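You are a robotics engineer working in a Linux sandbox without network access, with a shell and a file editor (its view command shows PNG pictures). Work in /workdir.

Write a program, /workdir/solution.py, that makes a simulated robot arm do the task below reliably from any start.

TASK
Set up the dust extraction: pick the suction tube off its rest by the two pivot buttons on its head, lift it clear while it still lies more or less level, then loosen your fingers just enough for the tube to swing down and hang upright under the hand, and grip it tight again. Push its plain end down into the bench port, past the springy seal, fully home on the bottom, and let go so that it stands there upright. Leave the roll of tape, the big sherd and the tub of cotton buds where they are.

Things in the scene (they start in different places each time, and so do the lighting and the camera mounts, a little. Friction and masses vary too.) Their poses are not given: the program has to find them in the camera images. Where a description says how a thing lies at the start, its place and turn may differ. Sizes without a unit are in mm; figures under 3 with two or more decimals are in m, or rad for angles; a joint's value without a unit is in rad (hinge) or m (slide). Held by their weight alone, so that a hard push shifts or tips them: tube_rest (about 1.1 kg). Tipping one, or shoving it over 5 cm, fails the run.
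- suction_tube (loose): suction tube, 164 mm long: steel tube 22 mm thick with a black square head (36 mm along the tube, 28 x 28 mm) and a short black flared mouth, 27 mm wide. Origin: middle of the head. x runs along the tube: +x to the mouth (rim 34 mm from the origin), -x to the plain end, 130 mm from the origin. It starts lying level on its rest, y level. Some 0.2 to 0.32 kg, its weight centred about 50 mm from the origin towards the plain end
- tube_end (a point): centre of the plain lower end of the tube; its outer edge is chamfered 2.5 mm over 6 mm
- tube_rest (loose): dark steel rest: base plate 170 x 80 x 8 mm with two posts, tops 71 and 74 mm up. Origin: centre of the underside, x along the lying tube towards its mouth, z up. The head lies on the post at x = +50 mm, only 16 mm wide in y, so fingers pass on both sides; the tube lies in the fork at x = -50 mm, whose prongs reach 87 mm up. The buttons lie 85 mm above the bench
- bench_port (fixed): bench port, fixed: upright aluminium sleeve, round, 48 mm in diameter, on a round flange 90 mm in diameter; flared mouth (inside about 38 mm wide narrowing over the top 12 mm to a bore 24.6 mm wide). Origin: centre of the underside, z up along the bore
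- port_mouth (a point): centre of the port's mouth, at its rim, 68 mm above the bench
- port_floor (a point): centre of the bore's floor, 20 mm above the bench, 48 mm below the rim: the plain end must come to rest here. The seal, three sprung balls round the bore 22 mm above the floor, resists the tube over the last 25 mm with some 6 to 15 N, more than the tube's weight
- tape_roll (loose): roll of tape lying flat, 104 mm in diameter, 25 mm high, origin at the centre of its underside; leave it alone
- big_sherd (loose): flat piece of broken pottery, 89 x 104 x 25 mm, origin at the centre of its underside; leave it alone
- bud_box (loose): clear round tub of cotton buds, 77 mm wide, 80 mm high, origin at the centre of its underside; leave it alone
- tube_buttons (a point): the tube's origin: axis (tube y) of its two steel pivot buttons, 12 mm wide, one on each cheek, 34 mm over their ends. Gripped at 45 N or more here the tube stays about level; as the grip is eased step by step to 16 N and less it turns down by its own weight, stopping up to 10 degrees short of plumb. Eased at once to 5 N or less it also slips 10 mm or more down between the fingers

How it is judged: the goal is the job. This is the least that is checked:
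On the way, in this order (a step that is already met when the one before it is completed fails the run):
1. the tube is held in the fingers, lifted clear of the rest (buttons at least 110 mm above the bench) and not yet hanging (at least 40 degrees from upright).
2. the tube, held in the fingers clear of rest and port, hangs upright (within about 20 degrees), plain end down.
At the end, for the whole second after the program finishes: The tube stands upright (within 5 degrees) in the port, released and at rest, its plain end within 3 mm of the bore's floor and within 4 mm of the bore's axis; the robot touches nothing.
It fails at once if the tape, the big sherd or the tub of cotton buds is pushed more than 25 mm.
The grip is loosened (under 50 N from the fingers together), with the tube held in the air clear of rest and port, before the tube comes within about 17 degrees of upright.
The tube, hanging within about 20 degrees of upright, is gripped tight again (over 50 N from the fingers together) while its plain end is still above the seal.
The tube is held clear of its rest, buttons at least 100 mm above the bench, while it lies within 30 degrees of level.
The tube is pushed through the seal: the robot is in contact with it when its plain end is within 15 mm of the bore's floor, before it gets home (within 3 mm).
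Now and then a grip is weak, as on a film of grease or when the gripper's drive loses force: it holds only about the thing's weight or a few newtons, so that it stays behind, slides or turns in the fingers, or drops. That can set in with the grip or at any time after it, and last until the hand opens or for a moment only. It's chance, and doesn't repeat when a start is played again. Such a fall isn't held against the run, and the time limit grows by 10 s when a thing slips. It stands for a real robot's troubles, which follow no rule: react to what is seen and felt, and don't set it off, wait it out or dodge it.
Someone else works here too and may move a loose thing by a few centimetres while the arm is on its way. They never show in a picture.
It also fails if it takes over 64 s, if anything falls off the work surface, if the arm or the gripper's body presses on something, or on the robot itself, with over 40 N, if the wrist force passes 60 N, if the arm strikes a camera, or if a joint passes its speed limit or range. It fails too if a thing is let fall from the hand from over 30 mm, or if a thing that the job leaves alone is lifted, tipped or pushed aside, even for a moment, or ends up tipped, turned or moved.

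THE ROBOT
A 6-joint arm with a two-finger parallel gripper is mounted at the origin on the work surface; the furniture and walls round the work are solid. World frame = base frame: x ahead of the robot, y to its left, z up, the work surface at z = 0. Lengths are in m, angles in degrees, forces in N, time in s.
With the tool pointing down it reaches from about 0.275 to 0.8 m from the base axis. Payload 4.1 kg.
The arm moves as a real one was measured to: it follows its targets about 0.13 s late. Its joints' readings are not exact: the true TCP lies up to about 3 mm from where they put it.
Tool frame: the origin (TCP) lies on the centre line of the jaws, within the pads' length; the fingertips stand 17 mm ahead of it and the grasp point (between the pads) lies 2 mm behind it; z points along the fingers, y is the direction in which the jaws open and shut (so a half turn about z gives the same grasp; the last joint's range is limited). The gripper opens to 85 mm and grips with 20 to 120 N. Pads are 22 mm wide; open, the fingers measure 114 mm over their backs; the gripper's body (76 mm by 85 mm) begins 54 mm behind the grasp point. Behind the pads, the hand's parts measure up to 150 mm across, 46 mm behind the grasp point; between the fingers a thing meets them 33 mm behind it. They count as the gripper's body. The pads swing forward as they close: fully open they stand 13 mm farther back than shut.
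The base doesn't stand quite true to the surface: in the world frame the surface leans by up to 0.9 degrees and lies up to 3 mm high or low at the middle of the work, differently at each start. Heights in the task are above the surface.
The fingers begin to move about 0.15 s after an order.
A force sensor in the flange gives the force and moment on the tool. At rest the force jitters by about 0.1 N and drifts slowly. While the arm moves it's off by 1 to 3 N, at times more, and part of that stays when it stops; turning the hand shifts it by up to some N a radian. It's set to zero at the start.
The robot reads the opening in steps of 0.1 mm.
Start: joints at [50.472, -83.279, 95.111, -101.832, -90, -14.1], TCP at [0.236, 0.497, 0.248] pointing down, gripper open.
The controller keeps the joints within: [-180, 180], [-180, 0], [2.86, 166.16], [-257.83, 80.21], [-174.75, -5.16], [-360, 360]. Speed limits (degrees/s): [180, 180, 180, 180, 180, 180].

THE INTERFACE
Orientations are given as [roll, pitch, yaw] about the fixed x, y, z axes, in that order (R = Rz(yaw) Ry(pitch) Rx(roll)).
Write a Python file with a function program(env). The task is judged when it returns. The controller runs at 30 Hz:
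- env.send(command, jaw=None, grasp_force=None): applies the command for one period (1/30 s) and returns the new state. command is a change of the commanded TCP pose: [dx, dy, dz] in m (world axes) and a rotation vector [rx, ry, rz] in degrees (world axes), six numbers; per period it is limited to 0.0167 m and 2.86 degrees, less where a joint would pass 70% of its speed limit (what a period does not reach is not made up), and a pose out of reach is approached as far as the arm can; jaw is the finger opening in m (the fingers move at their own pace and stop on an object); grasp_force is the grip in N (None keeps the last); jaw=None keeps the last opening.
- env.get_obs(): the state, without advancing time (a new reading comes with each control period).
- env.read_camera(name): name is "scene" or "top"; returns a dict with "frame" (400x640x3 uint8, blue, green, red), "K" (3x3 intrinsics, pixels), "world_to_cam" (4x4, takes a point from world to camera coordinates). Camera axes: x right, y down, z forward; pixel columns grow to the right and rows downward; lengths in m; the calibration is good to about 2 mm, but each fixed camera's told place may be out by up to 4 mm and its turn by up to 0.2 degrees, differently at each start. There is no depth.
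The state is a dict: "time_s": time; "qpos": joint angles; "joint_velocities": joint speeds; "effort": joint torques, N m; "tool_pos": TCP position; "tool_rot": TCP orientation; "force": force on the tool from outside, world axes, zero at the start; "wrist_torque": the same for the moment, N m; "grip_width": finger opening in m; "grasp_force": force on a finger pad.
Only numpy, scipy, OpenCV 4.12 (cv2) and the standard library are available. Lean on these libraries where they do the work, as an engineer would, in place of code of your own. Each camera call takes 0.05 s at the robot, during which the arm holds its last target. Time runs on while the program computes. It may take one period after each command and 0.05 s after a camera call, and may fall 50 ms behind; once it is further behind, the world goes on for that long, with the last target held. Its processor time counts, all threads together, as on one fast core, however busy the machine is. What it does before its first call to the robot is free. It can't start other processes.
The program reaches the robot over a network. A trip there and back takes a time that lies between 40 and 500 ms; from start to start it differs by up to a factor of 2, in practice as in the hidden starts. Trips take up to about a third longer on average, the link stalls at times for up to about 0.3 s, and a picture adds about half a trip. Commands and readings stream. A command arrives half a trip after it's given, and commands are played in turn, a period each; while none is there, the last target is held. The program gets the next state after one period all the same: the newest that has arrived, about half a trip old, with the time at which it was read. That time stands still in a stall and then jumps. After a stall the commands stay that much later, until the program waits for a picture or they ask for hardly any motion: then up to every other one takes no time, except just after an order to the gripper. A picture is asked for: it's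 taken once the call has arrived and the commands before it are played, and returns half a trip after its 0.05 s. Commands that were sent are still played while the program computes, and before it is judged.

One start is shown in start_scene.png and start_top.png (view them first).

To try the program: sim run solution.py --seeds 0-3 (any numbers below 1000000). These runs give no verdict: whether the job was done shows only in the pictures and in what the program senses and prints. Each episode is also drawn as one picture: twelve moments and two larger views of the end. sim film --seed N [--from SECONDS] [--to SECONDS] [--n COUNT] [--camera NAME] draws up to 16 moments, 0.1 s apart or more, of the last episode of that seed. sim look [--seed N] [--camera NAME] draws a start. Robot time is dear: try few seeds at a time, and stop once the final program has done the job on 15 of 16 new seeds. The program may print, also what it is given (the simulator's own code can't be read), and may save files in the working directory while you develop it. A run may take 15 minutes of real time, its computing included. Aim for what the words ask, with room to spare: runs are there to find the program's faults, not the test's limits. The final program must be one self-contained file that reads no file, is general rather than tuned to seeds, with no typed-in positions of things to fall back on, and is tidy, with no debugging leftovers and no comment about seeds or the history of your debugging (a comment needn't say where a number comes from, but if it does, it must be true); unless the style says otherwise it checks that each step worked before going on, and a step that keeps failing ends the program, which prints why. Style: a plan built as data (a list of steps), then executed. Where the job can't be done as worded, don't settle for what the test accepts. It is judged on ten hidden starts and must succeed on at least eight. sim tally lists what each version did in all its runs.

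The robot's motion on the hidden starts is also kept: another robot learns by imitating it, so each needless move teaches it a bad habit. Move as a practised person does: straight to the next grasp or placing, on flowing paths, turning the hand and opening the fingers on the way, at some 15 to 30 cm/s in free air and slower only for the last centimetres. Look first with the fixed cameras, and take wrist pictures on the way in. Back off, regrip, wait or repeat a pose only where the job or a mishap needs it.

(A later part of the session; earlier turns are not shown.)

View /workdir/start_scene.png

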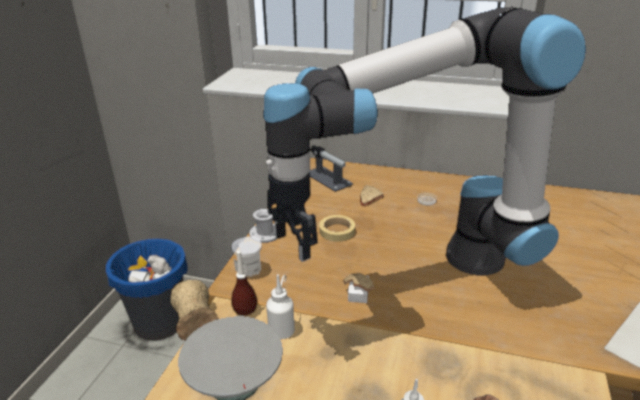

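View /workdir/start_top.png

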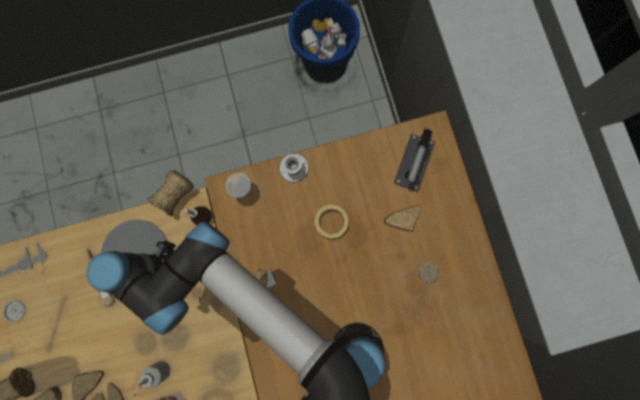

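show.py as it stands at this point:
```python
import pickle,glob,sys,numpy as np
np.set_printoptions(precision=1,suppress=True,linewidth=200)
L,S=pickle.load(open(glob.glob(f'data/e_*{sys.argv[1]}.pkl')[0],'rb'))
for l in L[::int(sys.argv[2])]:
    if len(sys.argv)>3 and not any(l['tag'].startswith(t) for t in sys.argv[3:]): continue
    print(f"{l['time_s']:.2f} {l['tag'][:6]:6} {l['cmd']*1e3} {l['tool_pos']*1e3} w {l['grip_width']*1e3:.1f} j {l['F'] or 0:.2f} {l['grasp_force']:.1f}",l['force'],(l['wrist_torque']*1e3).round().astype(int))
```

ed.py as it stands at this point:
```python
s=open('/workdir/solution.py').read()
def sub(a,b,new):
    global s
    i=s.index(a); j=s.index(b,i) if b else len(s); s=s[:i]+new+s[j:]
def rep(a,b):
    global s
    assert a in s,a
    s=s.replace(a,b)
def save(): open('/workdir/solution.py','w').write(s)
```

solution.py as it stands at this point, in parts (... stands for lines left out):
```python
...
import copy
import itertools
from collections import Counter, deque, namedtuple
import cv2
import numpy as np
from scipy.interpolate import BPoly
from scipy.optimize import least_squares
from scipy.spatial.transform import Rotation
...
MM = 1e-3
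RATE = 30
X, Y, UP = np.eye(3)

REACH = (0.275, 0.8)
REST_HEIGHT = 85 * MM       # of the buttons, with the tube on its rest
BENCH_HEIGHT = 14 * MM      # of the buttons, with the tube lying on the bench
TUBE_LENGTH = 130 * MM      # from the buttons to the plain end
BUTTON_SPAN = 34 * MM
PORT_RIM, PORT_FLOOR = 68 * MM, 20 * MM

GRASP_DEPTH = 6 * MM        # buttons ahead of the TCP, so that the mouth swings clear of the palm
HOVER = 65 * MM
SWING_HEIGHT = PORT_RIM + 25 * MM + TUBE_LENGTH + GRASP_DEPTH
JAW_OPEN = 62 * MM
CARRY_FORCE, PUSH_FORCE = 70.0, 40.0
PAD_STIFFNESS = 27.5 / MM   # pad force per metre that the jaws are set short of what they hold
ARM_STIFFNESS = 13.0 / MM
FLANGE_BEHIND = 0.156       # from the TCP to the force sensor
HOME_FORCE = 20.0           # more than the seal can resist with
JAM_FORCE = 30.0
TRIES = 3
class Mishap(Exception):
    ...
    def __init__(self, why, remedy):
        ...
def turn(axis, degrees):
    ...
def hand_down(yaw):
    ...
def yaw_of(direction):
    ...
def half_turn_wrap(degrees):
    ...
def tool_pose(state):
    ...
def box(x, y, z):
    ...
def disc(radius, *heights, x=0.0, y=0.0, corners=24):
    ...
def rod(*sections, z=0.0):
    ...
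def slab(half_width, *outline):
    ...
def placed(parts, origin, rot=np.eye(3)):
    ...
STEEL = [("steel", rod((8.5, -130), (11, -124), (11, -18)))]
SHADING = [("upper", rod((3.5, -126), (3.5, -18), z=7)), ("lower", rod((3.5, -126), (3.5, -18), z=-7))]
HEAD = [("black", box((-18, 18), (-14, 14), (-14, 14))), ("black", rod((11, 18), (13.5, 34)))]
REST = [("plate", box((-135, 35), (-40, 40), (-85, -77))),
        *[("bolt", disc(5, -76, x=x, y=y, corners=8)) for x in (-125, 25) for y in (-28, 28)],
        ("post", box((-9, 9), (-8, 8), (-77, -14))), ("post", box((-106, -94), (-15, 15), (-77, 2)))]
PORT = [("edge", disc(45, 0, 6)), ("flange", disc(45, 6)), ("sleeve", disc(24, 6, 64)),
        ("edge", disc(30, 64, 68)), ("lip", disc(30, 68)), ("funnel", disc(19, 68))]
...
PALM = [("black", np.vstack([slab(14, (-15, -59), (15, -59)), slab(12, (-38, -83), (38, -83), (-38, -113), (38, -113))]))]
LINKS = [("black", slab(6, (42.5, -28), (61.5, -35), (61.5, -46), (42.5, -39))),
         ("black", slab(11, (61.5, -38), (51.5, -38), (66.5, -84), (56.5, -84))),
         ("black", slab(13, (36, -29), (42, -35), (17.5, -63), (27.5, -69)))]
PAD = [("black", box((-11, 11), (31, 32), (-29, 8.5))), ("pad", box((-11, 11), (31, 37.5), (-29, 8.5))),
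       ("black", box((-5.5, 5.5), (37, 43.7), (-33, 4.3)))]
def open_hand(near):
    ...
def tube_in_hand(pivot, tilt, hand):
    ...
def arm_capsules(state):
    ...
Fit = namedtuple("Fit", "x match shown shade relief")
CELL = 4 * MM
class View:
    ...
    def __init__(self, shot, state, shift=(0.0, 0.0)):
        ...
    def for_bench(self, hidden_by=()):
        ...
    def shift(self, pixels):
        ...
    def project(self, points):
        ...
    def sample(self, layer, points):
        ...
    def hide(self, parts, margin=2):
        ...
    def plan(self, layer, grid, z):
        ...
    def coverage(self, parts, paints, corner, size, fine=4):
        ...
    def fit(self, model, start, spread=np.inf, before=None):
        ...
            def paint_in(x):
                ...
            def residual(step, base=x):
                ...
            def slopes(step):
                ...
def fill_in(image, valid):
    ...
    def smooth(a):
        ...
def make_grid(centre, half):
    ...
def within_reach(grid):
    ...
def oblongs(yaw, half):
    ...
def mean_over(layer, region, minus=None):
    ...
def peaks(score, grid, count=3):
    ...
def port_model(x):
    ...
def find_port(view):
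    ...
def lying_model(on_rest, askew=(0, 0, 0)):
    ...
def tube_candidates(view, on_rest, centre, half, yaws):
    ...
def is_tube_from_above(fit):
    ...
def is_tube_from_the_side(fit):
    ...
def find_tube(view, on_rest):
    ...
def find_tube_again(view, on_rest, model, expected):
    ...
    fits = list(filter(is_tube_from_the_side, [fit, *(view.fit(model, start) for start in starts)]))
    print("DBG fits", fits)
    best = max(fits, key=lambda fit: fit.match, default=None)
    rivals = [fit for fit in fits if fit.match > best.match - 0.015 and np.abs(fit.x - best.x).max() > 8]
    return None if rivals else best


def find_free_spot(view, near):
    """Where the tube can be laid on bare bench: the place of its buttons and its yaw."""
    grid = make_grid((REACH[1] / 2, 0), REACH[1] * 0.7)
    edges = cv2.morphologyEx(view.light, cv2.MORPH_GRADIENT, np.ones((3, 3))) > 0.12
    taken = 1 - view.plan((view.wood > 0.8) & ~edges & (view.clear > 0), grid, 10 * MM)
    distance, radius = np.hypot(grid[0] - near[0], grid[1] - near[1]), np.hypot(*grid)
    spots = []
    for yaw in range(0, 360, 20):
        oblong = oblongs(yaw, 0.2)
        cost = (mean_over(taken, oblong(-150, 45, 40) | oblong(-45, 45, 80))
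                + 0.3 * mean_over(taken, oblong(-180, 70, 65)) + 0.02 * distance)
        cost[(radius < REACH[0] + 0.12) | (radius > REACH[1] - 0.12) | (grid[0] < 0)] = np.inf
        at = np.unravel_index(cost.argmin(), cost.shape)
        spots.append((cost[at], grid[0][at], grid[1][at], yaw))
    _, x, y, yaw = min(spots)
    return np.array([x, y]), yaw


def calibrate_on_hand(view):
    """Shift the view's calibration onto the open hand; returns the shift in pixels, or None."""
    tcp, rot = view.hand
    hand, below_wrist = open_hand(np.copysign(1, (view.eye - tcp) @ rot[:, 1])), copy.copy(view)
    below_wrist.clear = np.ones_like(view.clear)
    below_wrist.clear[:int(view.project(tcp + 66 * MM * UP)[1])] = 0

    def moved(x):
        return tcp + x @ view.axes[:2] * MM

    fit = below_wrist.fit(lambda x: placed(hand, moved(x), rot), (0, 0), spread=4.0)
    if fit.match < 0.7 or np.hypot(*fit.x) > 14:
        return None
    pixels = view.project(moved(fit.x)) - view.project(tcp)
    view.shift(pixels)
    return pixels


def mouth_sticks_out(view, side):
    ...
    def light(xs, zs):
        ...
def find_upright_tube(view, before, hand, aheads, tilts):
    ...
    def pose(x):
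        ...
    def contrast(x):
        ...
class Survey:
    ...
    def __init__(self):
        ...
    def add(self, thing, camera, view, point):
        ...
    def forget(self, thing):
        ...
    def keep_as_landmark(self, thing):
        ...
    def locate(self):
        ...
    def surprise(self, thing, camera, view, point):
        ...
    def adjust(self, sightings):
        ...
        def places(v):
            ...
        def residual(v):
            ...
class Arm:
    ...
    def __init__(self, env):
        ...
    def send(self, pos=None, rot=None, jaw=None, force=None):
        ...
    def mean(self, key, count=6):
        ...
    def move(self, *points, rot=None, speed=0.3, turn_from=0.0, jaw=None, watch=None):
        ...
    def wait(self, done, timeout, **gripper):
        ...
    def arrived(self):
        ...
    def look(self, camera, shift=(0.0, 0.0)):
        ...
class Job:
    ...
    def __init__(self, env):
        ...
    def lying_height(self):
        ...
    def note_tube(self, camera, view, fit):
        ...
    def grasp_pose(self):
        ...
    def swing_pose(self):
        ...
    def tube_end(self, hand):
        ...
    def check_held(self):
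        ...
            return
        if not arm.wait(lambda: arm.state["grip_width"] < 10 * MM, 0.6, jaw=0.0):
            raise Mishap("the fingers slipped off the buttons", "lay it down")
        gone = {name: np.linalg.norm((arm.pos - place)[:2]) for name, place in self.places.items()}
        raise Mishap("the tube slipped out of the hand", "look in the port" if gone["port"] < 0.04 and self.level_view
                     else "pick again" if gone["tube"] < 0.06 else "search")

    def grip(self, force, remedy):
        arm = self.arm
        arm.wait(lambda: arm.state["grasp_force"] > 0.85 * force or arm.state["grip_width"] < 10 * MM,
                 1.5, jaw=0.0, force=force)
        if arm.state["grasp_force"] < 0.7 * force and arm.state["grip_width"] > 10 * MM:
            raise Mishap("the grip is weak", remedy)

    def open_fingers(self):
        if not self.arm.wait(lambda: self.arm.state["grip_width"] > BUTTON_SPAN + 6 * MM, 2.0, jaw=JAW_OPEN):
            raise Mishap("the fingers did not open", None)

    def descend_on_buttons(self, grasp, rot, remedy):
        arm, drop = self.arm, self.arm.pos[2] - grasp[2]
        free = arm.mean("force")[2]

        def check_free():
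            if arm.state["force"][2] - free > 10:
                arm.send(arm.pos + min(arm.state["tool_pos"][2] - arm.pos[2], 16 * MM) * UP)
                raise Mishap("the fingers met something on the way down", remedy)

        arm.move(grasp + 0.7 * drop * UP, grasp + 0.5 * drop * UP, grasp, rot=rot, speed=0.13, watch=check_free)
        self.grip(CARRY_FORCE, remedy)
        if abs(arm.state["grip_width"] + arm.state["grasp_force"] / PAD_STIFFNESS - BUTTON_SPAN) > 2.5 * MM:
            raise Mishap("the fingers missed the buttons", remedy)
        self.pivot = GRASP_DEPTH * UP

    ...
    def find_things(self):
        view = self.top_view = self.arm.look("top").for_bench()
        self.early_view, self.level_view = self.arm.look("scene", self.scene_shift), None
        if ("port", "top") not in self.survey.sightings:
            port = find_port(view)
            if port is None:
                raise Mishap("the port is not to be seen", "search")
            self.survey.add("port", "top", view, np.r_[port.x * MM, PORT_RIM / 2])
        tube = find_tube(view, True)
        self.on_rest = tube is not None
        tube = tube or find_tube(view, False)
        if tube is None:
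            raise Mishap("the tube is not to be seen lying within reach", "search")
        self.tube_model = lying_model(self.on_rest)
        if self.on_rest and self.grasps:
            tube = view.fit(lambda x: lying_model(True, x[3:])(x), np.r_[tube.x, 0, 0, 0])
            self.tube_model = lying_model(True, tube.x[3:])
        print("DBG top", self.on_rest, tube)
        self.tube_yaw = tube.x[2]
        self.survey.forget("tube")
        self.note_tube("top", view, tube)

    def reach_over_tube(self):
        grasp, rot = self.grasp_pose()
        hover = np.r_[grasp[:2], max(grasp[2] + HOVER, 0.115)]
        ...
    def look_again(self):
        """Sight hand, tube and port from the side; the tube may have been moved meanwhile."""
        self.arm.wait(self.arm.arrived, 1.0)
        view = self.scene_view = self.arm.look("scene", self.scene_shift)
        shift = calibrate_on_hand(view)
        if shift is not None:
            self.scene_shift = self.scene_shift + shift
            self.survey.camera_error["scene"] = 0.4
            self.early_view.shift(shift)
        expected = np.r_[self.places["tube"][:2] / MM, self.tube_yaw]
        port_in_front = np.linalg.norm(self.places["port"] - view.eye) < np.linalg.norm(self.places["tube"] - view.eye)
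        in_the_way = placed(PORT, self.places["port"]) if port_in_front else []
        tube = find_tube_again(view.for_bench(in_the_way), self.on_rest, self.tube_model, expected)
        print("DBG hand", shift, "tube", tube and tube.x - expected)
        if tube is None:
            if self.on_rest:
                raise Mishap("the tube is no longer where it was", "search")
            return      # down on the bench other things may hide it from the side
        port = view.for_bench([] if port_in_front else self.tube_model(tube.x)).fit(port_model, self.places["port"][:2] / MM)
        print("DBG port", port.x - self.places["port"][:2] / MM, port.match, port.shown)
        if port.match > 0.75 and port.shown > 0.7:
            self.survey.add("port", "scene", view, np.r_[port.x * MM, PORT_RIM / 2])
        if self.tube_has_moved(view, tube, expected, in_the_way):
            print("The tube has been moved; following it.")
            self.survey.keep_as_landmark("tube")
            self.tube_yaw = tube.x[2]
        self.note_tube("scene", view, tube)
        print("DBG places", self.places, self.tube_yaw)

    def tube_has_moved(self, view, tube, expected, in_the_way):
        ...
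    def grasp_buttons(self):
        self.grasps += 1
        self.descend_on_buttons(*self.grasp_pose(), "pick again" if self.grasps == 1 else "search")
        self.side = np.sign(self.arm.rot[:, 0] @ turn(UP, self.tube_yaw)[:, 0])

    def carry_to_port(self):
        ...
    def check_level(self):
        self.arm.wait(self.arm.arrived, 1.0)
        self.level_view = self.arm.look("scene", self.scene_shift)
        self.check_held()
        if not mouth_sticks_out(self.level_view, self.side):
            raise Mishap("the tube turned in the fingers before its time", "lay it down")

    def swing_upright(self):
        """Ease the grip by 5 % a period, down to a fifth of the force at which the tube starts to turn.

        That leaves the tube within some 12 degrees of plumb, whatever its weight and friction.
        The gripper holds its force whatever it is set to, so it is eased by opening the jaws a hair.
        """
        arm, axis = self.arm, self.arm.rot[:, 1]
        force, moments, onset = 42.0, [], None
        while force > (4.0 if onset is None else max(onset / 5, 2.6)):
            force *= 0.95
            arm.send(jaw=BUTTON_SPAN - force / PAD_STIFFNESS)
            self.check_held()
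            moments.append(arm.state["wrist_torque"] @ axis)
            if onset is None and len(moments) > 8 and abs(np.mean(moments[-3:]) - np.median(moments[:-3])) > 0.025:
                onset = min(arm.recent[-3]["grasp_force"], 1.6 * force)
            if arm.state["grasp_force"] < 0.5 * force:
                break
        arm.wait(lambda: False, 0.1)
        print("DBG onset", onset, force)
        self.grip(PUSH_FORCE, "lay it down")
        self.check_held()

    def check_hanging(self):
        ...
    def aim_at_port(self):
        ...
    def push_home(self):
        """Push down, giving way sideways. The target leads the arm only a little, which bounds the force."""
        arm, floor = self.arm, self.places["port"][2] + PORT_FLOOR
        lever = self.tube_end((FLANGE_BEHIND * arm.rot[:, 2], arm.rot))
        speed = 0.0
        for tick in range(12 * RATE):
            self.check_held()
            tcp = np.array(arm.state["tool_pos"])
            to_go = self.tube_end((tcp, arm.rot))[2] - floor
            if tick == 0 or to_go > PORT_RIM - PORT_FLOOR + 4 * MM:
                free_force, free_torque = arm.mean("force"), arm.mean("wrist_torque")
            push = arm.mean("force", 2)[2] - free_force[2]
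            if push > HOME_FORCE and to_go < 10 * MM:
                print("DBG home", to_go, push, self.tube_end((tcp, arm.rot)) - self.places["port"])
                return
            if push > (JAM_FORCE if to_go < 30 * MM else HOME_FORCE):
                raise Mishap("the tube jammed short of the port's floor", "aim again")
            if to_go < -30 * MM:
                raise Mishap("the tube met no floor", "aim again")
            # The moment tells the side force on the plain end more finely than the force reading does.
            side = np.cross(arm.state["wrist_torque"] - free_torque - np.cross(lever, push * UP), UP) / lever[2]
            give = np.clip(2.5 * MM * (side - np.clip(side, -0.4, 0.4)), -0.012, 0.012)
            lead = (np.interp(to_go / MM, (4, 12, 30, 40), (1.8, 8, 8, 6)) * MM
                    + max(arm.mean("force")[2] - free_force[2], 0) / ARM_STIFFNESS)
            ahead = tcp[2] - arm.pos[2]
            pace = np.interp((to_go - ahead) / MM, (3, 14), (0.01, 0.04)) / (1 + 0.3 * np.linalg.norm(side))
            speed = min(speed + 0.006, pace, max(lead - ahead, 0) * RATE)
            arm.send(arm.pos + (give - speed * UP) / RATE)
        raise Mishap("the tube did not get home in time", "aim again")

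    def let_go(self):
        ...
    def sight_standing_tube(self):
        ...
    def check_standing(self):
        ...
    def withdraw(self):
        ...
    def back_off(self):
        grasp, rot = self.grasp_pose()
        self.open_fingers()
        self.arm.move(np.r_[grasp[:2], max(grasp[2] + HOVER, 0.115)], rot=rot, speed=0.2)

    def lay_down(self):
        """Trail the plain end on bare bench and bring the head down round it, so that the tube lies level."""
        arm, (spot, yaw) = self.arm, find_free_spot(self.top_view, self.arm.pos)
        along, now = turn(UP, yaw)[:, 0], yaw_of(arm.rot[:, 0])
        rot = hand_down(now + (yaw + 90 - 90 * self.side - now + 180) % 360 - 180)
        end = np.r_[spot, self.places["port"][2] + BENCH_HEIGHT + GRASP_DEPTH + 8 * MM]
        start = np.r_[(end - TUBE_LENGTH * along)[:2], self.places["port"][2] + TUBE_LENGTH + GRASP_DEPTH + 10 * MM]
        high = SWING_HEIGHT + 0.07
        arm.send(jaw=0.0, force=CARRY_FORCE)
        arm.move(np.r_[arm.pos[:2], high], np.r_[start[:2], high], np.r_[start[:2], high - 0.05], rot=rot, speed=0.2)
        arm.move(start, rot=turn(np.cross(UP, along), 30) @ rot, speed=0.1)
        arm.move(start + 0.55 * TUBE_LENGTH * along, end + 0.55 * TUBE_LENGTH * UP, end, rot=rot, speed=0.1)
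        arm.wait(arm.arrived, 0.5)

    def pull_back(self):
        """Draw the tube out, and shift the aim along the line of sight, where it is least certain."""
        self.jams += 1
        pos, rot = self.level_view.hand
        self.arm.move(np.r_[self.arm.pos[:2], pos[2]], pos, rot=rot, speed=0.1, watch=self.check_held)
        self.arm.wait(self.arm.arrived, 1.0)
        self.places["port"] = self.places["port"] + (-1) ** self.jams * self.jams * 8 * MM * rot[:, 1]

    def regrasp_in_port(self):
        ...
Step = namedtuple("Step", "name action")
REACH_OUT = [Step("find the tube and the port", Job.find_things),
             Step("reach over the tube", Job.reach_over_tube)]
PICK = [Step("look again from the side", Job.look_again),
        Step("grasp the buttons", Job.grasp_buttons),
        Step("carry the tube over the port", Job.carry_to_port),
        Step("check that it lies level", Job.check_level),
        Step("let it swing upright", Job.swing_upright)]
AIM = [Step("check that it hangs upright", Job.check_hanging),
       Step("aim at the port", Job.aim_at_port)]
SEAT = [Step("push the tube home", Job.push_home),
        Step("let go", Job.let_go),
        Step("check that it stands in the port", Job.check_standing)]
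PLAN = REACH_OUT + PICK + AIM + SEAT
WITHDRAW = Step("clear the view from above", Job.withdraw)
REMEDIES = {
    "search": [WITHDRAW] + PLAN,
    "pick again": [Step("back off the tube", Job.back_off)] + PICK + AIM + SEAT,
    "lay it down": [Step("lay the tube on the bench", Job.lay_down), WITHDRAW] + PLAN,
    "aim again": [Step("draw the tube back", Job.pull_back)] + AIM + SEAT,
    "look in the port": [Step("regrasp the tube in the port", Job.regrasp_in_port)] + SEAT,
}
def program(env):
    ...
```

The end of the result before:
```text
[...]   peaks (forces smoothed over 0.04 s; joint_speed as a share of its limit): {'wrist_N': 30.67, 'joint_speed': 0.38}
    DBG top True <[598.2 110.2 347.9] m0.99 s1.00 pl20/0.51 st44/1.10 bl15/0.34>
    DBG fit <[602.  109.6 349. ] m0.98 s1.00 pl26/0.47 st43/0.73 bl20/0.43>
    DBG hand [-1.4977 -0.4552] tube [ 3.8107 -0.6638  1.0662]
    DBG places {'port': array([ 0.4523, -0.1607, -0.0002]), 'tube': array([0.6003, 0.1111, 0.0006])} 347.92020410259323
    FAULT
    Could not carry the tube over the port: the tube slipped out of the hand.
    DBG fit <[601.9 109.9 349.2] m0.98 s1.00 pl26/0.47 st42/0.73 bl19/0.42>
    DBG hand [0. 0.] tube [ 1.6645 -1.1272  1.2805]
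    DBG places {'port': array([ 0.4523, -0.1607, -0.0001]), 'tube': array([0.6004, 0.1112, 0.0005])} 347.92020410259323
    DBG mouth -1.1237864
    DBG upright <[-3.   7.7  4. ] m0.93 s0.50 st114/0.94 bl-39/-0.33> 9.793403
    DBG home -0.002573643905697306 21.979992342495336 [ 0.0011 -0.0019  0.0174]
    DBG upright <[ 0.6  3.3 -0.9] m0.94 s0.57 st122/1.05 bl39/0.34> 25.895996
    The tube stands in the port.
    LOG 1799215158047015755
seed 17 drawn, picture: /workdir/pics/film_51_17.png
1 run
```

```bash
cd /workdir; python3 show.py 73131 2 grasp carry back | cut -c1-140 | awk '$0~/j 0.00/ || $2=="back_o"' | head -70; python3 show.py 87449 1 grasp | cut -c1-140| grep -B3 -E ' (5|6|7)[0-9]\.[0-9] \['; sim film --seed 9 --from 6.8 --to 8.6 --n 12
cat > ov2.py <<'E'
from solution import *
import pickle,glob,sys
L,S=pickle.load(open(glob.glob(f'data/e_*{sys.argv[1]}.pkl')[0],'rb')); p=np.array([float(sys.argv[2]),float(sys.argv[3]),.02]); ims=[]
for tag,c,shot,s in S[3:9]:
    v=View(shot,s); lo=v.project(p).astype(int)-35
    ims.append(cv2.resize(np.clip(v.image[lo[1]:lo[1]+70,lo[0]:lo[0]+70]*1.3,0,255).astype('u1'),None,fx=8,fy=8,interpolation=cv2.INTER_CUBIC))
cv2.imwrite('pics/a.png',np.hstack(ims[:3]))
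E
python3 ov2.py 87449 .48 .07
```

View /workdir/pics/a.png

View /workdir/pics/film_49_14.png

```text
4.85 grasp_ [586.4   5.3  90.2] [586.3   5.3  94.3] w 62.0 j 0.00 0.0 [ 2.4 -1.4  0.1] [-16 -24  -1]
4.92 grasp_ [586.4   5.3  90.2] [586.3   5.3  91.6] w 62.0 j 0.00 0.0 [ 2.5 -1.7  0.4] [ -9 -14 -10]
4.99 grasp_ [586.4   5.3  90.2] [586.3   5.3  90.7] w 62.0 j 0.00 0.0 [ 2.3 -2.3  0.6] [-19 -15 -15]
5.06 grasp_ [586.4   5.3  90.2] [586.3   5.3  90.4] w 62.0 j 0.00 0.0 [ 2.6 -2.4  0.4] [-23 -27 -14]
5.12 grasp_ [586.4   5.3  90.2] [586.4   5.3  90.3] w 56.1 j 0.00 0.0 [ 2.7 -2.4  0.9] [-14 -30 -24]
5.19 grasp_ [586.4   5.3  90.2] [586.4   5.3  90.2] w 46.3 j 0.00 0.0 [ 2.5 -2.4  0.9] [-15 -38 -32]
5.26 grasp_ [586.4   5.3  90.2] [586.4   5.3  90.2] w 36.3 j 0.00 0.0 [ 2.3 -2.2  0.5] [-14 -20 -26]
5.33 grasp_ [586.4   5.3  90.2] [586.6   5.3  90.6] w 31.7 j 0.00 69.0 [ 1.4 -2.1  4.9] [ 88 278 -27]
5.39 carry_ [586.4   5.3  90.5] [586.6   5.3  90.6] w 31.7 j 0.00 68.9 [ 1.5 -2.3  5.2] [ 66 200 -26]
5.46 carry_ [586.4   5.3  92.7] [586.6   5.3  90.6] w 31.7 j 0.00 68.9 [ 1.5 -2.4  5.4] [ 76 196 -19]
5.53 carry_ [586.4   5.3  98.8] [586.6   5.3  90.6] w 32.0 j 0.00 56.5 [ 2.7 -2.5  0. ] [ -56 -133  -34]
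5.59 carry_ [586.4   5.3 110. ] [586.3   5.3  90.8] w 33.4 j 0.00 16.9 [ 2.6 -2.3 -1.2] [-73 -78 -25]
5.65 carry_ [586.3   5.5 125.8] [586.1   5.3  92.6] w 33.4 j 0.00 15.0 [ 1.8 -1.9 -3.1] [-19  45 -10]
5.72 carry_ [586.3   6.  144.6] [586.    5.4  97.7] w 33.4 j 0.00 14.3 [ 2.6 -2.3 -3.4] [-22  29   5]
5.78 carry_ [586.    7.6 164.2] [586.1   5.4 107.3] w 33.4 j 0.00 11.2 [ 3.9 -1.2 -3.9] [-39  23  -3]
5.86 carry_ [585.4  11.4 183.5] [586.3   5.5 123.3] w 26.8 j 0.00 0.0 [ 2.2 -1.5 -0.9] [-19  -2 -32]
5.92 carry_ [585.4  11.4 183.5] [586.4   6.  138.4] w 17.5 j 0.00 0.0 [ 2.5 -1.9 -0. ] [-20  26 -30]
5.99 carry_ [585.4  11.4 183.5] [586.3   7.7 159.6] w 5.3 j 0.00 0.0 [ 4.1 -1.7  3.7] [-52  13 -39]
6.05 back_o [585.4  11.4 183.5] [586.4   9.5 173.2] w 0.1 j 62.00 0.0 [ 3.9 -2.6  4.7] [ 44  -6 -46]
6.12 back_o [585.4  11.4 183.5] [586.1  10.7 180.4] w 0.0 j 62.00 0.0 [ 3.9 -1.5  0.7] [ 26  13 -20]
6.19 back_o [585.4  11.4 183.5] [585.7  11.2 182.7] w 0.0 j 62.00 0.0 [ 2.9 -1.4  0.5] [  9  -2 -12]
6.26 back_o [585.4  11.4 183.5] [585.5  11.3 183.3] w 1.3 j 62.00 0.0 [ 2.8 -1.6  0.5] [ -8 -14 -37]
6.33 back_o [585.4  11.4 183.5] [585.5  11.3 183.5] w 10.8 j 62.00 0.0 [ 3.1 -2.1  0.6] [ -7 -21 -30]
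6.38 back_o [585.4  11.4 183.5] [585.5  11.3 183.5] w 19.5 j 62.00 0.0 [ 3.3 -2.3  0.4] [ -7  -8 -48]
6.45 back_o [585.4  11.4 183.5] [585.4  11.4 183.5] w 29.6 j 62.00 0.0 [ 3.6 -2.2  0.7] [-16 -17 -34]
6.53 back_o [585.4  11.4 183.5] [585.4  11.4 183.5] w 40.7 j 62.00 0.0 [ 3.4 -1.9  0.7] [-10 -18 -33]
6.59 back_o [585.5  11.1 182.2] [585.4  11.4 183.5] w 50.6 j 62.00 0.0 [ 3.7 -2.1  1.1] [ -8 -15 -34]
6.66 back_o [585.7   9.8 176.2] [585.4  11.3 183.5] w 60.4 j 62.00 0.0 [ 3.5 -2.3  0.4] [-19 -13 -39]
6.72 back_o [586.    7.8 167. ] [585.5  11.3 183.4] w 62.0 j 62.00 0.0 [ 2.7 -2.6  0.1] [ -3   1 -37]
6.78 back_o [586.2   6.1 158.9] [585.6  10.9 181.9] w 62.0 j 62.00 0.0 [ 3.8 -2.9  0.7] [ 20   6 -51]
6.78 back_o [586.4   5.4 155.5] [585.6  10.9 181.9] w 62.0 j 62.00 0.0 [ 3.8 -2.9  0.7] [ 20   6 -51]
8.47 grasp_ [586.5   5.3  90.4] [586.4   5.3  94.2] w 62.0 j 0.00 0.0 [ 2.2 -1.7 -0.2] [-13 -22 -18]
8.54 grasp_ [586.5   5.3  90.4] [586.4   5.3  91.9] w 62.0 j 0.00 0.0 [ 2.8 -2.5  0.4] [-19 -20 -29]
8.61 grasp_ [586.5   5.3  90.4] [586.4   5.3  90.9] w 62.0 j 0.00 0.0 [ 2.2 -2.  -0.1] [-10  -9 -14]
8.67 grasp_ [586.5   5.3  90.4] [586.5   5.3  90.6] w 62.0 j 0.00 0.0 [ 3.  -2.6  0.5] [ -9 -18 -30]
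8.74 grasp_ [586.5   5.3  90.4] [586.5   5.3  90.4] w 56.1 j 0.00 0.0 [ 2.6 -2.8  0.8] [-21 -24 -35]
8.81 grasp_ [586.5   5.3  90.4] [586.5   5.3  90.4] w 46.3 j 0.00 0.0 [ 2.5 -2.7  0.4] [-18 -29 -46]
8.88 grasp_ [586.5   5.3  90.4] [586.5   5.3  90.4] w 36.3 j 0.00 0.0 [ 2.6 -2.5  0.8] [-10 -22 -29]
8.94 carry_ [586.5   5.3  90.4] [586.7   5.2  90.7] w 31.7 j 0.00 68.9 [ 1.7 -2.5  4.6] [ 55 317 -15]
9.00 carry_ [586.5   5.3  91.4] [586.7   5.2  90.8] w 31.7 j 0.00 68.9 [ 2.2 -2.4  5.1] [ 30 228 -16]
9.07 carry_ [586.5   5.3  95.3] [586.7   5.2  90.8] w 31.7 j 0.00 68.9 [ 2.8 -2.4  4.6] [ 35 183 -22]
9.13 carry_ [586.5   5.3 103.9] [586.7   5.3  90.8] w 31.7 j 0.00 68.5 [ 3.8 -2.9  0.6] [ -38 -219  -40]
9.21 carry_ [586.5   5.3 117.6] [586.4   5.3  91.8] w 33.6 j 0.00 9.6 [ 2.7 -2.8 -1.8] [-48   7 -13]
9.28 carry_ [586.5   5.6 135.1] [586.3   5.3  95.6] w 33.7 j 0.00 6.5 [ 2.1 -2.5 -2.2] [-20 -18  -2]
9.34 carry_ [586.3   6.6 154.5] [586.2   5.3 103.4] w 33.7 j 0.00 2.9 [ 1.5 -2.9 -2.7] [ 15  23 -28]
9.40 carry_ [585.9   9.  174.1] [586.3   5.4 114. ] w 27.5 j 0.00 5.3 [ 1.3 -2.5 -1.8] [-111   14   -6]
9.47 carry_ [585.9   9.  174.1] [586.5   5.7 129.7] w 17.9 j 0.00 0.0 [ 3.5 -2.1 -0.2] [-10  17 -34]
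9.53 carry_ [585.9   9.  174.1] [586.6   6.5 147.9] w 7.3 j 0.00 0.0 [ 2.8 -6.   0.2] [-41   5 -42]
9.61 back_o [585.9   9.  174.1] [586.8   7.9 165.1] w 0.1 j 62.00 0.0 [ 2.9 -2.2  4.1] [ 18 -23 -30]
9.67 back_o [585.9   9.  174.1] [586.6   8.6 170.9] w 0.0 j 62.00 0.0 [ 3.2 -1.8  1.1] [  7  -8 -30]
9.73 back_o [585.9   9.  174.1] [586.2   8.9 173.2] w 0.0 j 62.00 0.0 [ 3.2 -2.1  1.1] [  0  10 -36]
9.81 back_o [585.9   9.  174.1] [586.    9.  173.8] w 1.3 j 62.00 0.0 [ 2.5 -2.7  0.2] [ -5  -2 -53]
9.88 back_o [585.9   9.  174.1] [586.   9. 174.] w 10.8 j 62.00 0.0 [ 3.6 -2.4  0.5] [ -8  -8 -25]
9.94 back_o [585.9   9.  174.1] [586.    9.  174.1] w 20.9 j 62.00 0.0 [ 3.5 -2.   0.2] [  1  -7 -25]
10.01 back_o [585.9   9.  174.1] [585.9   9.  174.1] w 30.8 j 62.00 0.0 [ 3.2 -2.2  0.1] [ -2   0 -39]
10.07 back_o [585.9   9.  174.1] [585.9   9.  174.1] w 40.7 j 62.00 0.0 [ 3.3 -2.4  0.4] [  1  -8 -29]
10.13 back_o [586.    8.9 173.2] [585.9   9.1 174.1] w 49.4 j 62.00 0.0 [ 3.3 -2.3  0.2] [  4  -1 -29]
10.21 back_o [586.1   8.1 169.2] [585.9   9.  174.1] w 60.4 j 62.00 0.0 [ 3.4 -2.2  0.4] [ -5  -9 -34]
10.28 back_o [586.3   6.8 163.2] [586.    9.  173.9] w 62.0 j 62.00 0.0 [ 2.8 -2.3  0. ] [  1  -1 -31]
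10.34 back_o [586.4   5.8 157.8] [586.1   8.7 172.8] w 62.0 j 62.00 0.0 [ 2.4 -2.6  2.1] [  9  -8 -27]
10.41 back_o [586.5   5.3 155.6] [586.2   8.1 169.3] w 62.0 j 62.00 0.0 [ 2.1 -3.1  0.6] [  8  -2 -47]
11.91 grasp_ [586.3   5.2  90.4] [586.2   5.2  94.7] w 62.0 j 0.00 0.0 [ 3.1 -1.8 -0.4] [ -9 -17  -7]
11.97 grasp_ [586.3   5.2  90.4] [586.2   5.2  92.2] w 62.0 j 0.00 0.0 [ 2.6 -2.7 -0.8] [-16  -8 -29]
12.05 grasp_ [586.3   5.2  90.4] [586.2   5.2  90.9] w 62.0 j 0.00 0.0 [ 2.7 -3.1 -0.1] [ -1  -3 -28]
12.12 grasp_ [586.3   5.2  90.4] [586.3   5.2  90.6] w 62.0 j 0.00 0.0 [ 3.1 -2.3  0.2] [ -5  -5 -19]
12.18 grasp_ [586.3   5.2  90.4] [586.3   5.2  90.5] w 57.3 j 0.00 0.0 [ 2.7 -2.4  0.1] [ -9 -20 -19]
12.25 grasp_ [586.3   5.2  90.4] [586.3   5.2  90.4] w 46.3 j 0.00 0.0 [ 2.8 -2.3  0.3] [ -5 -17 -28]
12.32 grasp_ [586.3   5.2  90.4] [586.3   5.2  90.4] w 36.3 j 0.00 0.0 [ 2.4 -2.4  0.2] [ -9 -13 -20]
12.38 carry_ [586.3   5.2  90.5] [586.5   5.2  90.8] w 31.7 j 0.00 69.0 [ 1.4 -1.8  4.4] [ 78 309   0]
12.44 carry_ [586.3   5.2  91.5] [586.5   5.2  90.8] w 31.7 j 0.00 68.9 [ 1.7 -1.9  4.8] [ 74 220 -15]
5.58 grasp_ [ 539.5 -194.8   90.7] [ 539.5 -194.8   90.8] w 42.6 j 0.00 0.0 [-1.8 -2.1 -0.7] [  3 -19  60]
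5.61 grasp_ [ 539.5 -194.8   90.7] [ 539.5 -194.8   90.7] w 37.6 j 0.00 0.0 [-2.2 -2.3 -0.5] [  8 -33  70]
5.64 grasp_ [ 539.5 -194.8   90.7] [ 539.5 -194.7   90.8] w 32.9 j 0.00 37.3 [-4.7  0.4 13.9] [618 841  47]
5.67 grasp_ [ 539.5 -194.8   90.7] [ 539.7 -194.9   91.1] w 31.7 j 0.00 68.8 [-2.6 -1.6  3.9] [199 294  49]
--
15.64 grasp_ [517.2  89.8  21.1] [517.2  89.8  21.1] w 37.6 j 0.00 0.0 [-0.4 -1.8 -0. ] [ 13 -15  35]
15.68 grasp_ [517.2  89.8  21.1] [517.2  89.8  21.2] w 32.6 j 0.00 0.0 [-0.7 -0.9 -0.5] [ 10 -20  35]
15.71 grasp_ [517.2  89.8  21.1] [517.2  89.8  21.2] w 27.7 j 0.00 17.3 [-1.1 -3.4  5.9] [-409   41 -185]
15.74 grasp_ [517.2  89.8  21.1] [517.3  89.8  21.4] w 26.8 j 0.00 69.7 [-0.9 -0.7  3.1] [ 13 102   3]
--
24.38 grasp_ [518.6  88.   21.3] [518.6  88.   21.3] w 37.6 j 0.00 0.0 [-0.7 -1.4 -0.4] [  2 -16  25]
24.41 grasp_ [518.6  88.   21.3] [518.6  88.   21.2] w 32.6 j 0.00 0.0 [-0.7 -1.6 -0.4] [  8 -10  20]
24.44 grasp_ [518.6  88.   21.3] [518.6  88.1  21.3] w 27.7 j 0.00 19.0 [-1.3 -4.4  5.9] [-489  241 -173]
24.48 grasp_ [518.6  88.   21.3] [518.8  88.   21.4] w 26.8 j 0.00 69.6 [-1.  -1.4  2.8] [ -4 107  37]
--
33.08 grasp_ [519.7  86.3  21.1] [519.7  86.3  21.1] w 41.3 j 0.00 0.0 [-0.7 -2.  -0.5] [ 8 -7 38]
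33.11 grasp_ [519.7  86.3  21.1] [519.7  86.3  21.1] w 36.3 j 0.00 0.0 [-0.6 -1.9 -0.5] [ -5 -14  39]
33.14 grasp_ [519.7  86.3  21.1] [519.7  86.3  21.1] w 31.2 j 0.00 0.7 [-1.3  2.1  0.4] [832 165  42]
33.17 grasp_ [519.7  86.3  21.1] [519.7  86.3  21.2] w 26.8 j 0.00 66.0 [-2.5 -3.3 10.2] [-266  711  284]
picture: /workdir/pics/part_0_9.png
```

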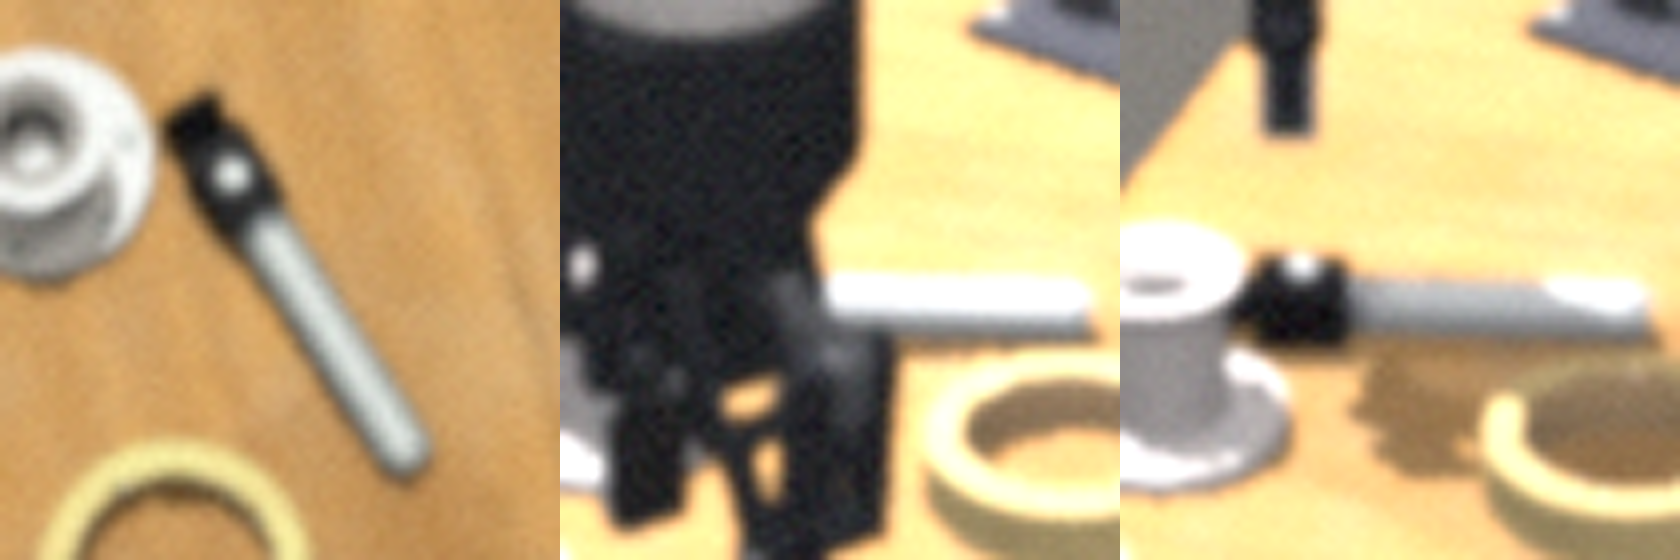

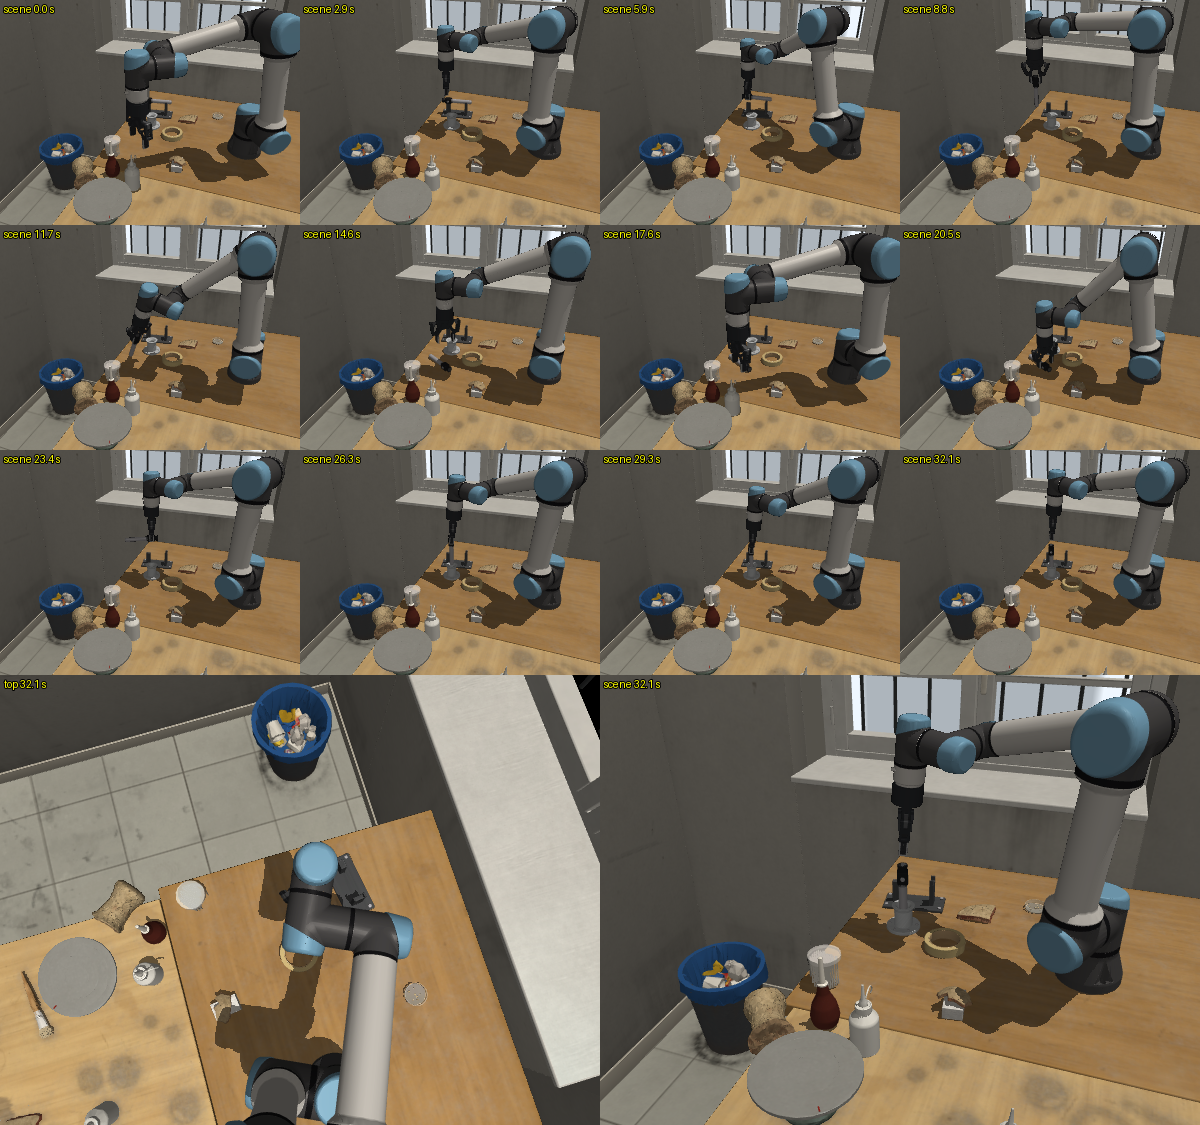

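```bash
cd /workdir; python3 - <<'E'
from ed import *
rep("TRIES = 3","TRIES = 4")
sub("def find_free_spot","def calibrate_on_hand",'''def lies_button_up(view, pose):
    """Whether a steel button shows on top of the black head of the tube on the bench."""
    def light(xs, ys):
        points = np.array(list(itertools.product(xs, ys, [30]))) * MM @ turn(UP, pose[2]).T
        return view.sample(view.light, (points + np.r_[pose[:2] * MM, 0])[None])

    print("DBG button", light((-3, 0, 3), (-3, 0, 3)).max() - light((-12, 12), (-4, 0, 4)).mean())
    return light((-3, 0, 3), (-3, 0, 3)).max() > light((-12, 12), (-4, 0, 4)).mean() + 0.5


def find_free_spot(view, near, leaning=False):
    """Where the tube can be laid on bare bench: the place of its buttons and its yaw.

    A hand `leaning` to the left needs room on that side, and the tube in line with the arm.
    """
    grid = make_grid((REACH[1] / 2, 0), REACH[1] * 0.7)
    edges = cv2.morphologyEx(view.light, cv2.MORPH_GRADIENT, np.ones((3, 3))) > 0.12
    taken = 1 - view.plan((view.wood > 0.8) & ~edges & (view.clear > 0), grid, 10 * MM)
    distance, radius, bearing = np.hypot(grid[0] - near[0], grid[1] - near[1]), np.hypot(*grid), yaw_of(grid)
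    allowed = (radius > REACH[0] + 0.12) & (radius < REACH[1] - 0.12) & (grid[0] > 0)
    spots = []
    for yaw in range(0, 360, 15):
        oblong, heading = oblongs(yaw, 0.2), half_turn_wrap(yaw)
        hand = oblongs(heading + 90, 0.2)(-45, 165, 40) if leaning else oblong(-45, 45, 80)
        cost = (mean_over(taken, oblong(-150, 45, 40) | hand)
                + 0.3 * mean_over(taken, oblong(-180, 70, 65)) + 0.02 * distance)
        cost[~allowed | leaning & ((abs(bearing - heading) > 15) | (bearing > 10))] = np.inf
        at = np.unravel_index(cost.argmin(), cost.shape)
        spots.append((cost[at], grid[0][at], grid[1][at], yaw))
    _, x, y, yaw = min(spots)
    return np.array([x, y]), yaw


''')
rep('''BUTTON_SPAN = 34 * MM''','''BUTTON_SPAN, HEAD_WIDTH = 34 * MM, 28 * MM''')
rep('''        self.note_tube("top", view, tube)

''','''        self.note_tube("top", view, tube)
        if not self.on_rest and lies_button_up(view, tube.x):
            raise Mishap("it has rolled onto a button", "roll it over")

''')
sub("    def grip(self","    def open_fingers",'''    def grip(self, force):
        """Close the fingers; returns whether they reach the force."""
        arm = self.arm
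        arm.wait(lambda: arm.state["grasp_force"] > 0.85 * force or arm.state["grip_width"] < 10 * MM,
                 1.0, jaw=0.0, force=force)
        return arm.state["grasp_force"] > 0.7 * force

''')
rep("def descend_on_buttons(self, grasp, rot, remedy):","def descend_and_grip(self, grasp, rot, remedy, span=BUTTON_SPAN):")
rep("descend_on_buttons","descend_and_grip")
rep('''        self.grip(CARRY_FORCE, remedy)
        if abs(arm.state["grip_width"] + arm.state["grasp_force"] / PAD_STIFFNESS - BUTTON_SPAN) > 2.5 * MM:
            raise Mishap("the fingers missed the buttons", remedy)
''','''        if not self.grip(CARRY_FORCE):
            raise Mishap("the fingers got no firm grip", remedy)
        if abs(arm.state["grip_width"] + arm.state["grasp_force"] / PAD_STIFFNESS - span) > 2.5 * MM:
            raise Mishap("the fingers closed on the wrong part", remedy)
''')
rep('''        self.grip(PUSH_FORCE, "lay it down")''','''        self.grip(PUSH_FORCE)''')
rep('''        speed = 0.0
''','''        speed, tight = 0.0, False
''')
rep('''            push = arm.mean("force", 2)''','''            tight |= arm.state["grasp_force"] > 0.7 * PUSH_FORCE
            if not tight and to_go < 30 * MM:
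                raise Mishap("the grip did not tighten", "look in the port")
            push = arm.mean("force", 2)''')
rep('''        self.arm.wait(self.arm.arrived, 1.0)
        view = self.scene_view''','''        self.arm.wait(lambda: self.arm.arrived() and self.arm.state["grip_width"] > JAW_OPEN - 1 * MM, 1.5)
        view = self.scene_view''')
rep('''        self.arm.move(np.r_[grasp[:2], max(grasp[2] + HOVER, 0.115)], rot=rot, speed=0.2)''','''        self.arm.move(np.r_[grasp[:2], max(grasp[2] + HOVER, 0.115, self.arm.pos[2])], rot=rot, speed=0.2)''')
rep('''        along, now = turn(UP, yaw)[:, 0], yaw_of(arm.rot[:, 0])
        rot = hand_down(now + (yaw + 90 - 90 * self.side - now + 180) % 360 - 180)
''','''        along, rot = turn(UP, yaw)[:, 0], hand_down(yaw + 90 - 90 * self.side)
''')
rep('''    def pull_back(self):''','''    def roll_over(self):
        """Take the head by the top of its flats, stand it on an edge on bare bench, and let it tip over."""
        arm, (grasp, rot) = self.arm, self.grasp_pose()
        self.descend_and_grip(grasp + 7 * MM * UP, rot, "search", HEAD_WIDTH)
        spot, yaw = find_free_spot(self.top_view, arm.pos, leaning=True)
        along, left = turn(UP, half_turn_wrap(yaw)).T[:2]
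        rot = turn(along, -56) @ turn(UP, yaw - self.tube_yaw) @ rot
        over = np.r_[spot, self.places["tube"][2] + 28 * MM] - 12 * MM * rot[:, 2]
        above = np.r_[over[:2], 0.2]
        arm.move(np.r_[arm.pos[:2], 0.2], np.r_[arm.pos[:2], 0.2], above, rot=rot, speed=0.25, turn_from=0.1)
        arm.move(over, speed=0.2)
        arm.wait(arm.arrived, 1.0)
        free = arm.mean("force", 3)[2]
        while arm.mean("force", 2)[2] - free < 4 and arm.pos[2] > over[2] - 15 * MM:
            arm.send(np.r_[over[:2], max(arm.pos[2] - 0.25 * MM, arm.state["tool_pos"][2] - 1.6 * MM)])
        arm.send(arm.pos + 2.5 * MM * UP)
        # The hand rises as the jaws open, so that the lower finger stays off the bench.
        arm.move(arm.pos + (JAW_OPEN - HEAD_WIDTH) / 2 * np.cross(along, rot[:, 2]), speed=0.06, jaw=None)
        arm.move(arm.pos + 35 * MM * left, arm.pos + 35 * MM * left + 0.12 * UP, speed=0.1)

    def pull_back(self):''')
rep('''        # The hand rises as the jaws open, so that the lower finger stays off the bench.
        arm.move(arm.pos + (JAW_OPEN - HEAD_WIDTH) / 2 * np.cross(along, rot[:, 2]), speed=0.06, jaw=None)
''','''        upper, pos = turn(along, -56) @ -left, arm.pos
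        for gap in np.linspace(0, 26 * MM, 18):     # the lower finger stays put while the jaws open
            arm.send(pos + gap / 2 * upper, jaw=HEAD_WIDTH + gap)
''')
rep('''    "aim again"''','''    "roll it over": [REACH_OUT[1], PICK[0], Step("roll the tube onto a flat", Job.roll_over), WITHDRAW] + PLAN,
    "aim again"''')
rep('''        if not self.arm.wait(lambda: self.arm.state["grip_width"] > BUTTON_SPAN + 6 * MM, 2.0, jaw=JAW_OPEN):''','''        if not self.arm.wait(lambda: self.arm.state["grip_width"] > BUTTON_SPAN + 6 * MM, 2.0, jaw=JAW_OPEN):''')
save()
E
python3 - <<'E'
from solution import *
import pickle,glob
for n,i in(('87449',4),('46750',4)):
    L,S=pickle.load(open(glob.glob(f'data/e_*{n}.pkl')[0],'rb')); S=[s for s in S if s[1]=='top'][1]
    v=View(S[2],S[3]).for_bench(); f=find_tube(v,False); print(lies_button_up(v,f.x),find_free_spot(v,f.x*MM,True),find_free_spot(v,f.x*MM))
al,left=turn(UP,0).T[:2]; r=turn(al,-56)@hand_down(0); print(r[:,2],turn(al,-56)@-left)
E
mk(){ (cat solution.py wrap.py; echo "FT=$2"; cat fault.py) > $1.py; }
mk fA "('carry_to_port',34,.045,9)"; sim run fA.py --seeds 9 | grep -v -e printed -e 'DBG port' -e 'DBG early' -e misfit -e onset
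```

```text
DBG button 1.0484033
True (array([ 0.588, -0.076]), 0) (array([ 0.568, -0.016]), 15)
DBG button -0.046605825
False (array([ 0.52, -0.24]), 330) (array([ 0.408, -0.184]), 60)
[ 0.         -0.82903757 -0.5591929 ] [ 0.         -0.5591929   0.82903757]
seed 9: ran (26.27 s, 1.62 s of it while the program computed)
  peaks (forces smoothed over 0.04 s; joint_speed as a share of its limit): {'wrist_N': 28.51, 'joint_speed': 0.25}
    DBG top True <[ 541.6 -194.3   -4.2] m0.99 s1.00 pl22/0.45 st57/1.19 bl13/0.28>
    DBG fit <[ 539.  -194.1   -3.1] m0.98 s1.00 pl29/0.46 st46/0.86 bl20/0.37>
    DBG hand [0.7076 0.985 ] tube [-2.6002  0.1146  1.1101]
    DBG places {'port': array([ 0.5268,  0.1647, -0.0009]), 'tube': array([ 0.5395, -0.1948, -0.0003])} -4.246406161081406
    FAULT
    Could not carry the tube over the port: the tube slipped out of the hand.
    DBG top False <[537.4  57.3  23.6] m0.97 s1.00 st55/1.17 bl14/0.29>
    DBG button 0.015440226
    DBG fit <[531.5  60.9  22.8] m0.97 s0.91 st48/0.87 bl20/0.30>
    DBG hand [-0.6625 -0.1124] tube [-3.3187  4.1222 -0.7488]
    DBG places {'port': array([ 0.5247,  0.1645, -0.0012]), 'tube': array([ 0.5342,  0.0571, -0.0013])} 23.551304571889588
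    DBG mouth -1.0892272
    DBG upright <[-0.1  9.   4.1] m0.98 s0.51 st103/0.86 bl-227/-2.30> 4.143826
    DBG home 0.0009697375679615129 22.33817159473897 [-0.0004  0.0019  0.021 ]
    DBG upright <[0.3 3.7 1.8] m0.90 s0.57 st104/0.71 bl40/0.39> 56.448895
    The tube stands in the port.
    LOG 1799215335517938212
seed 9 drawn, picture: /workdir/pics/film_52_9.png
1 run
```

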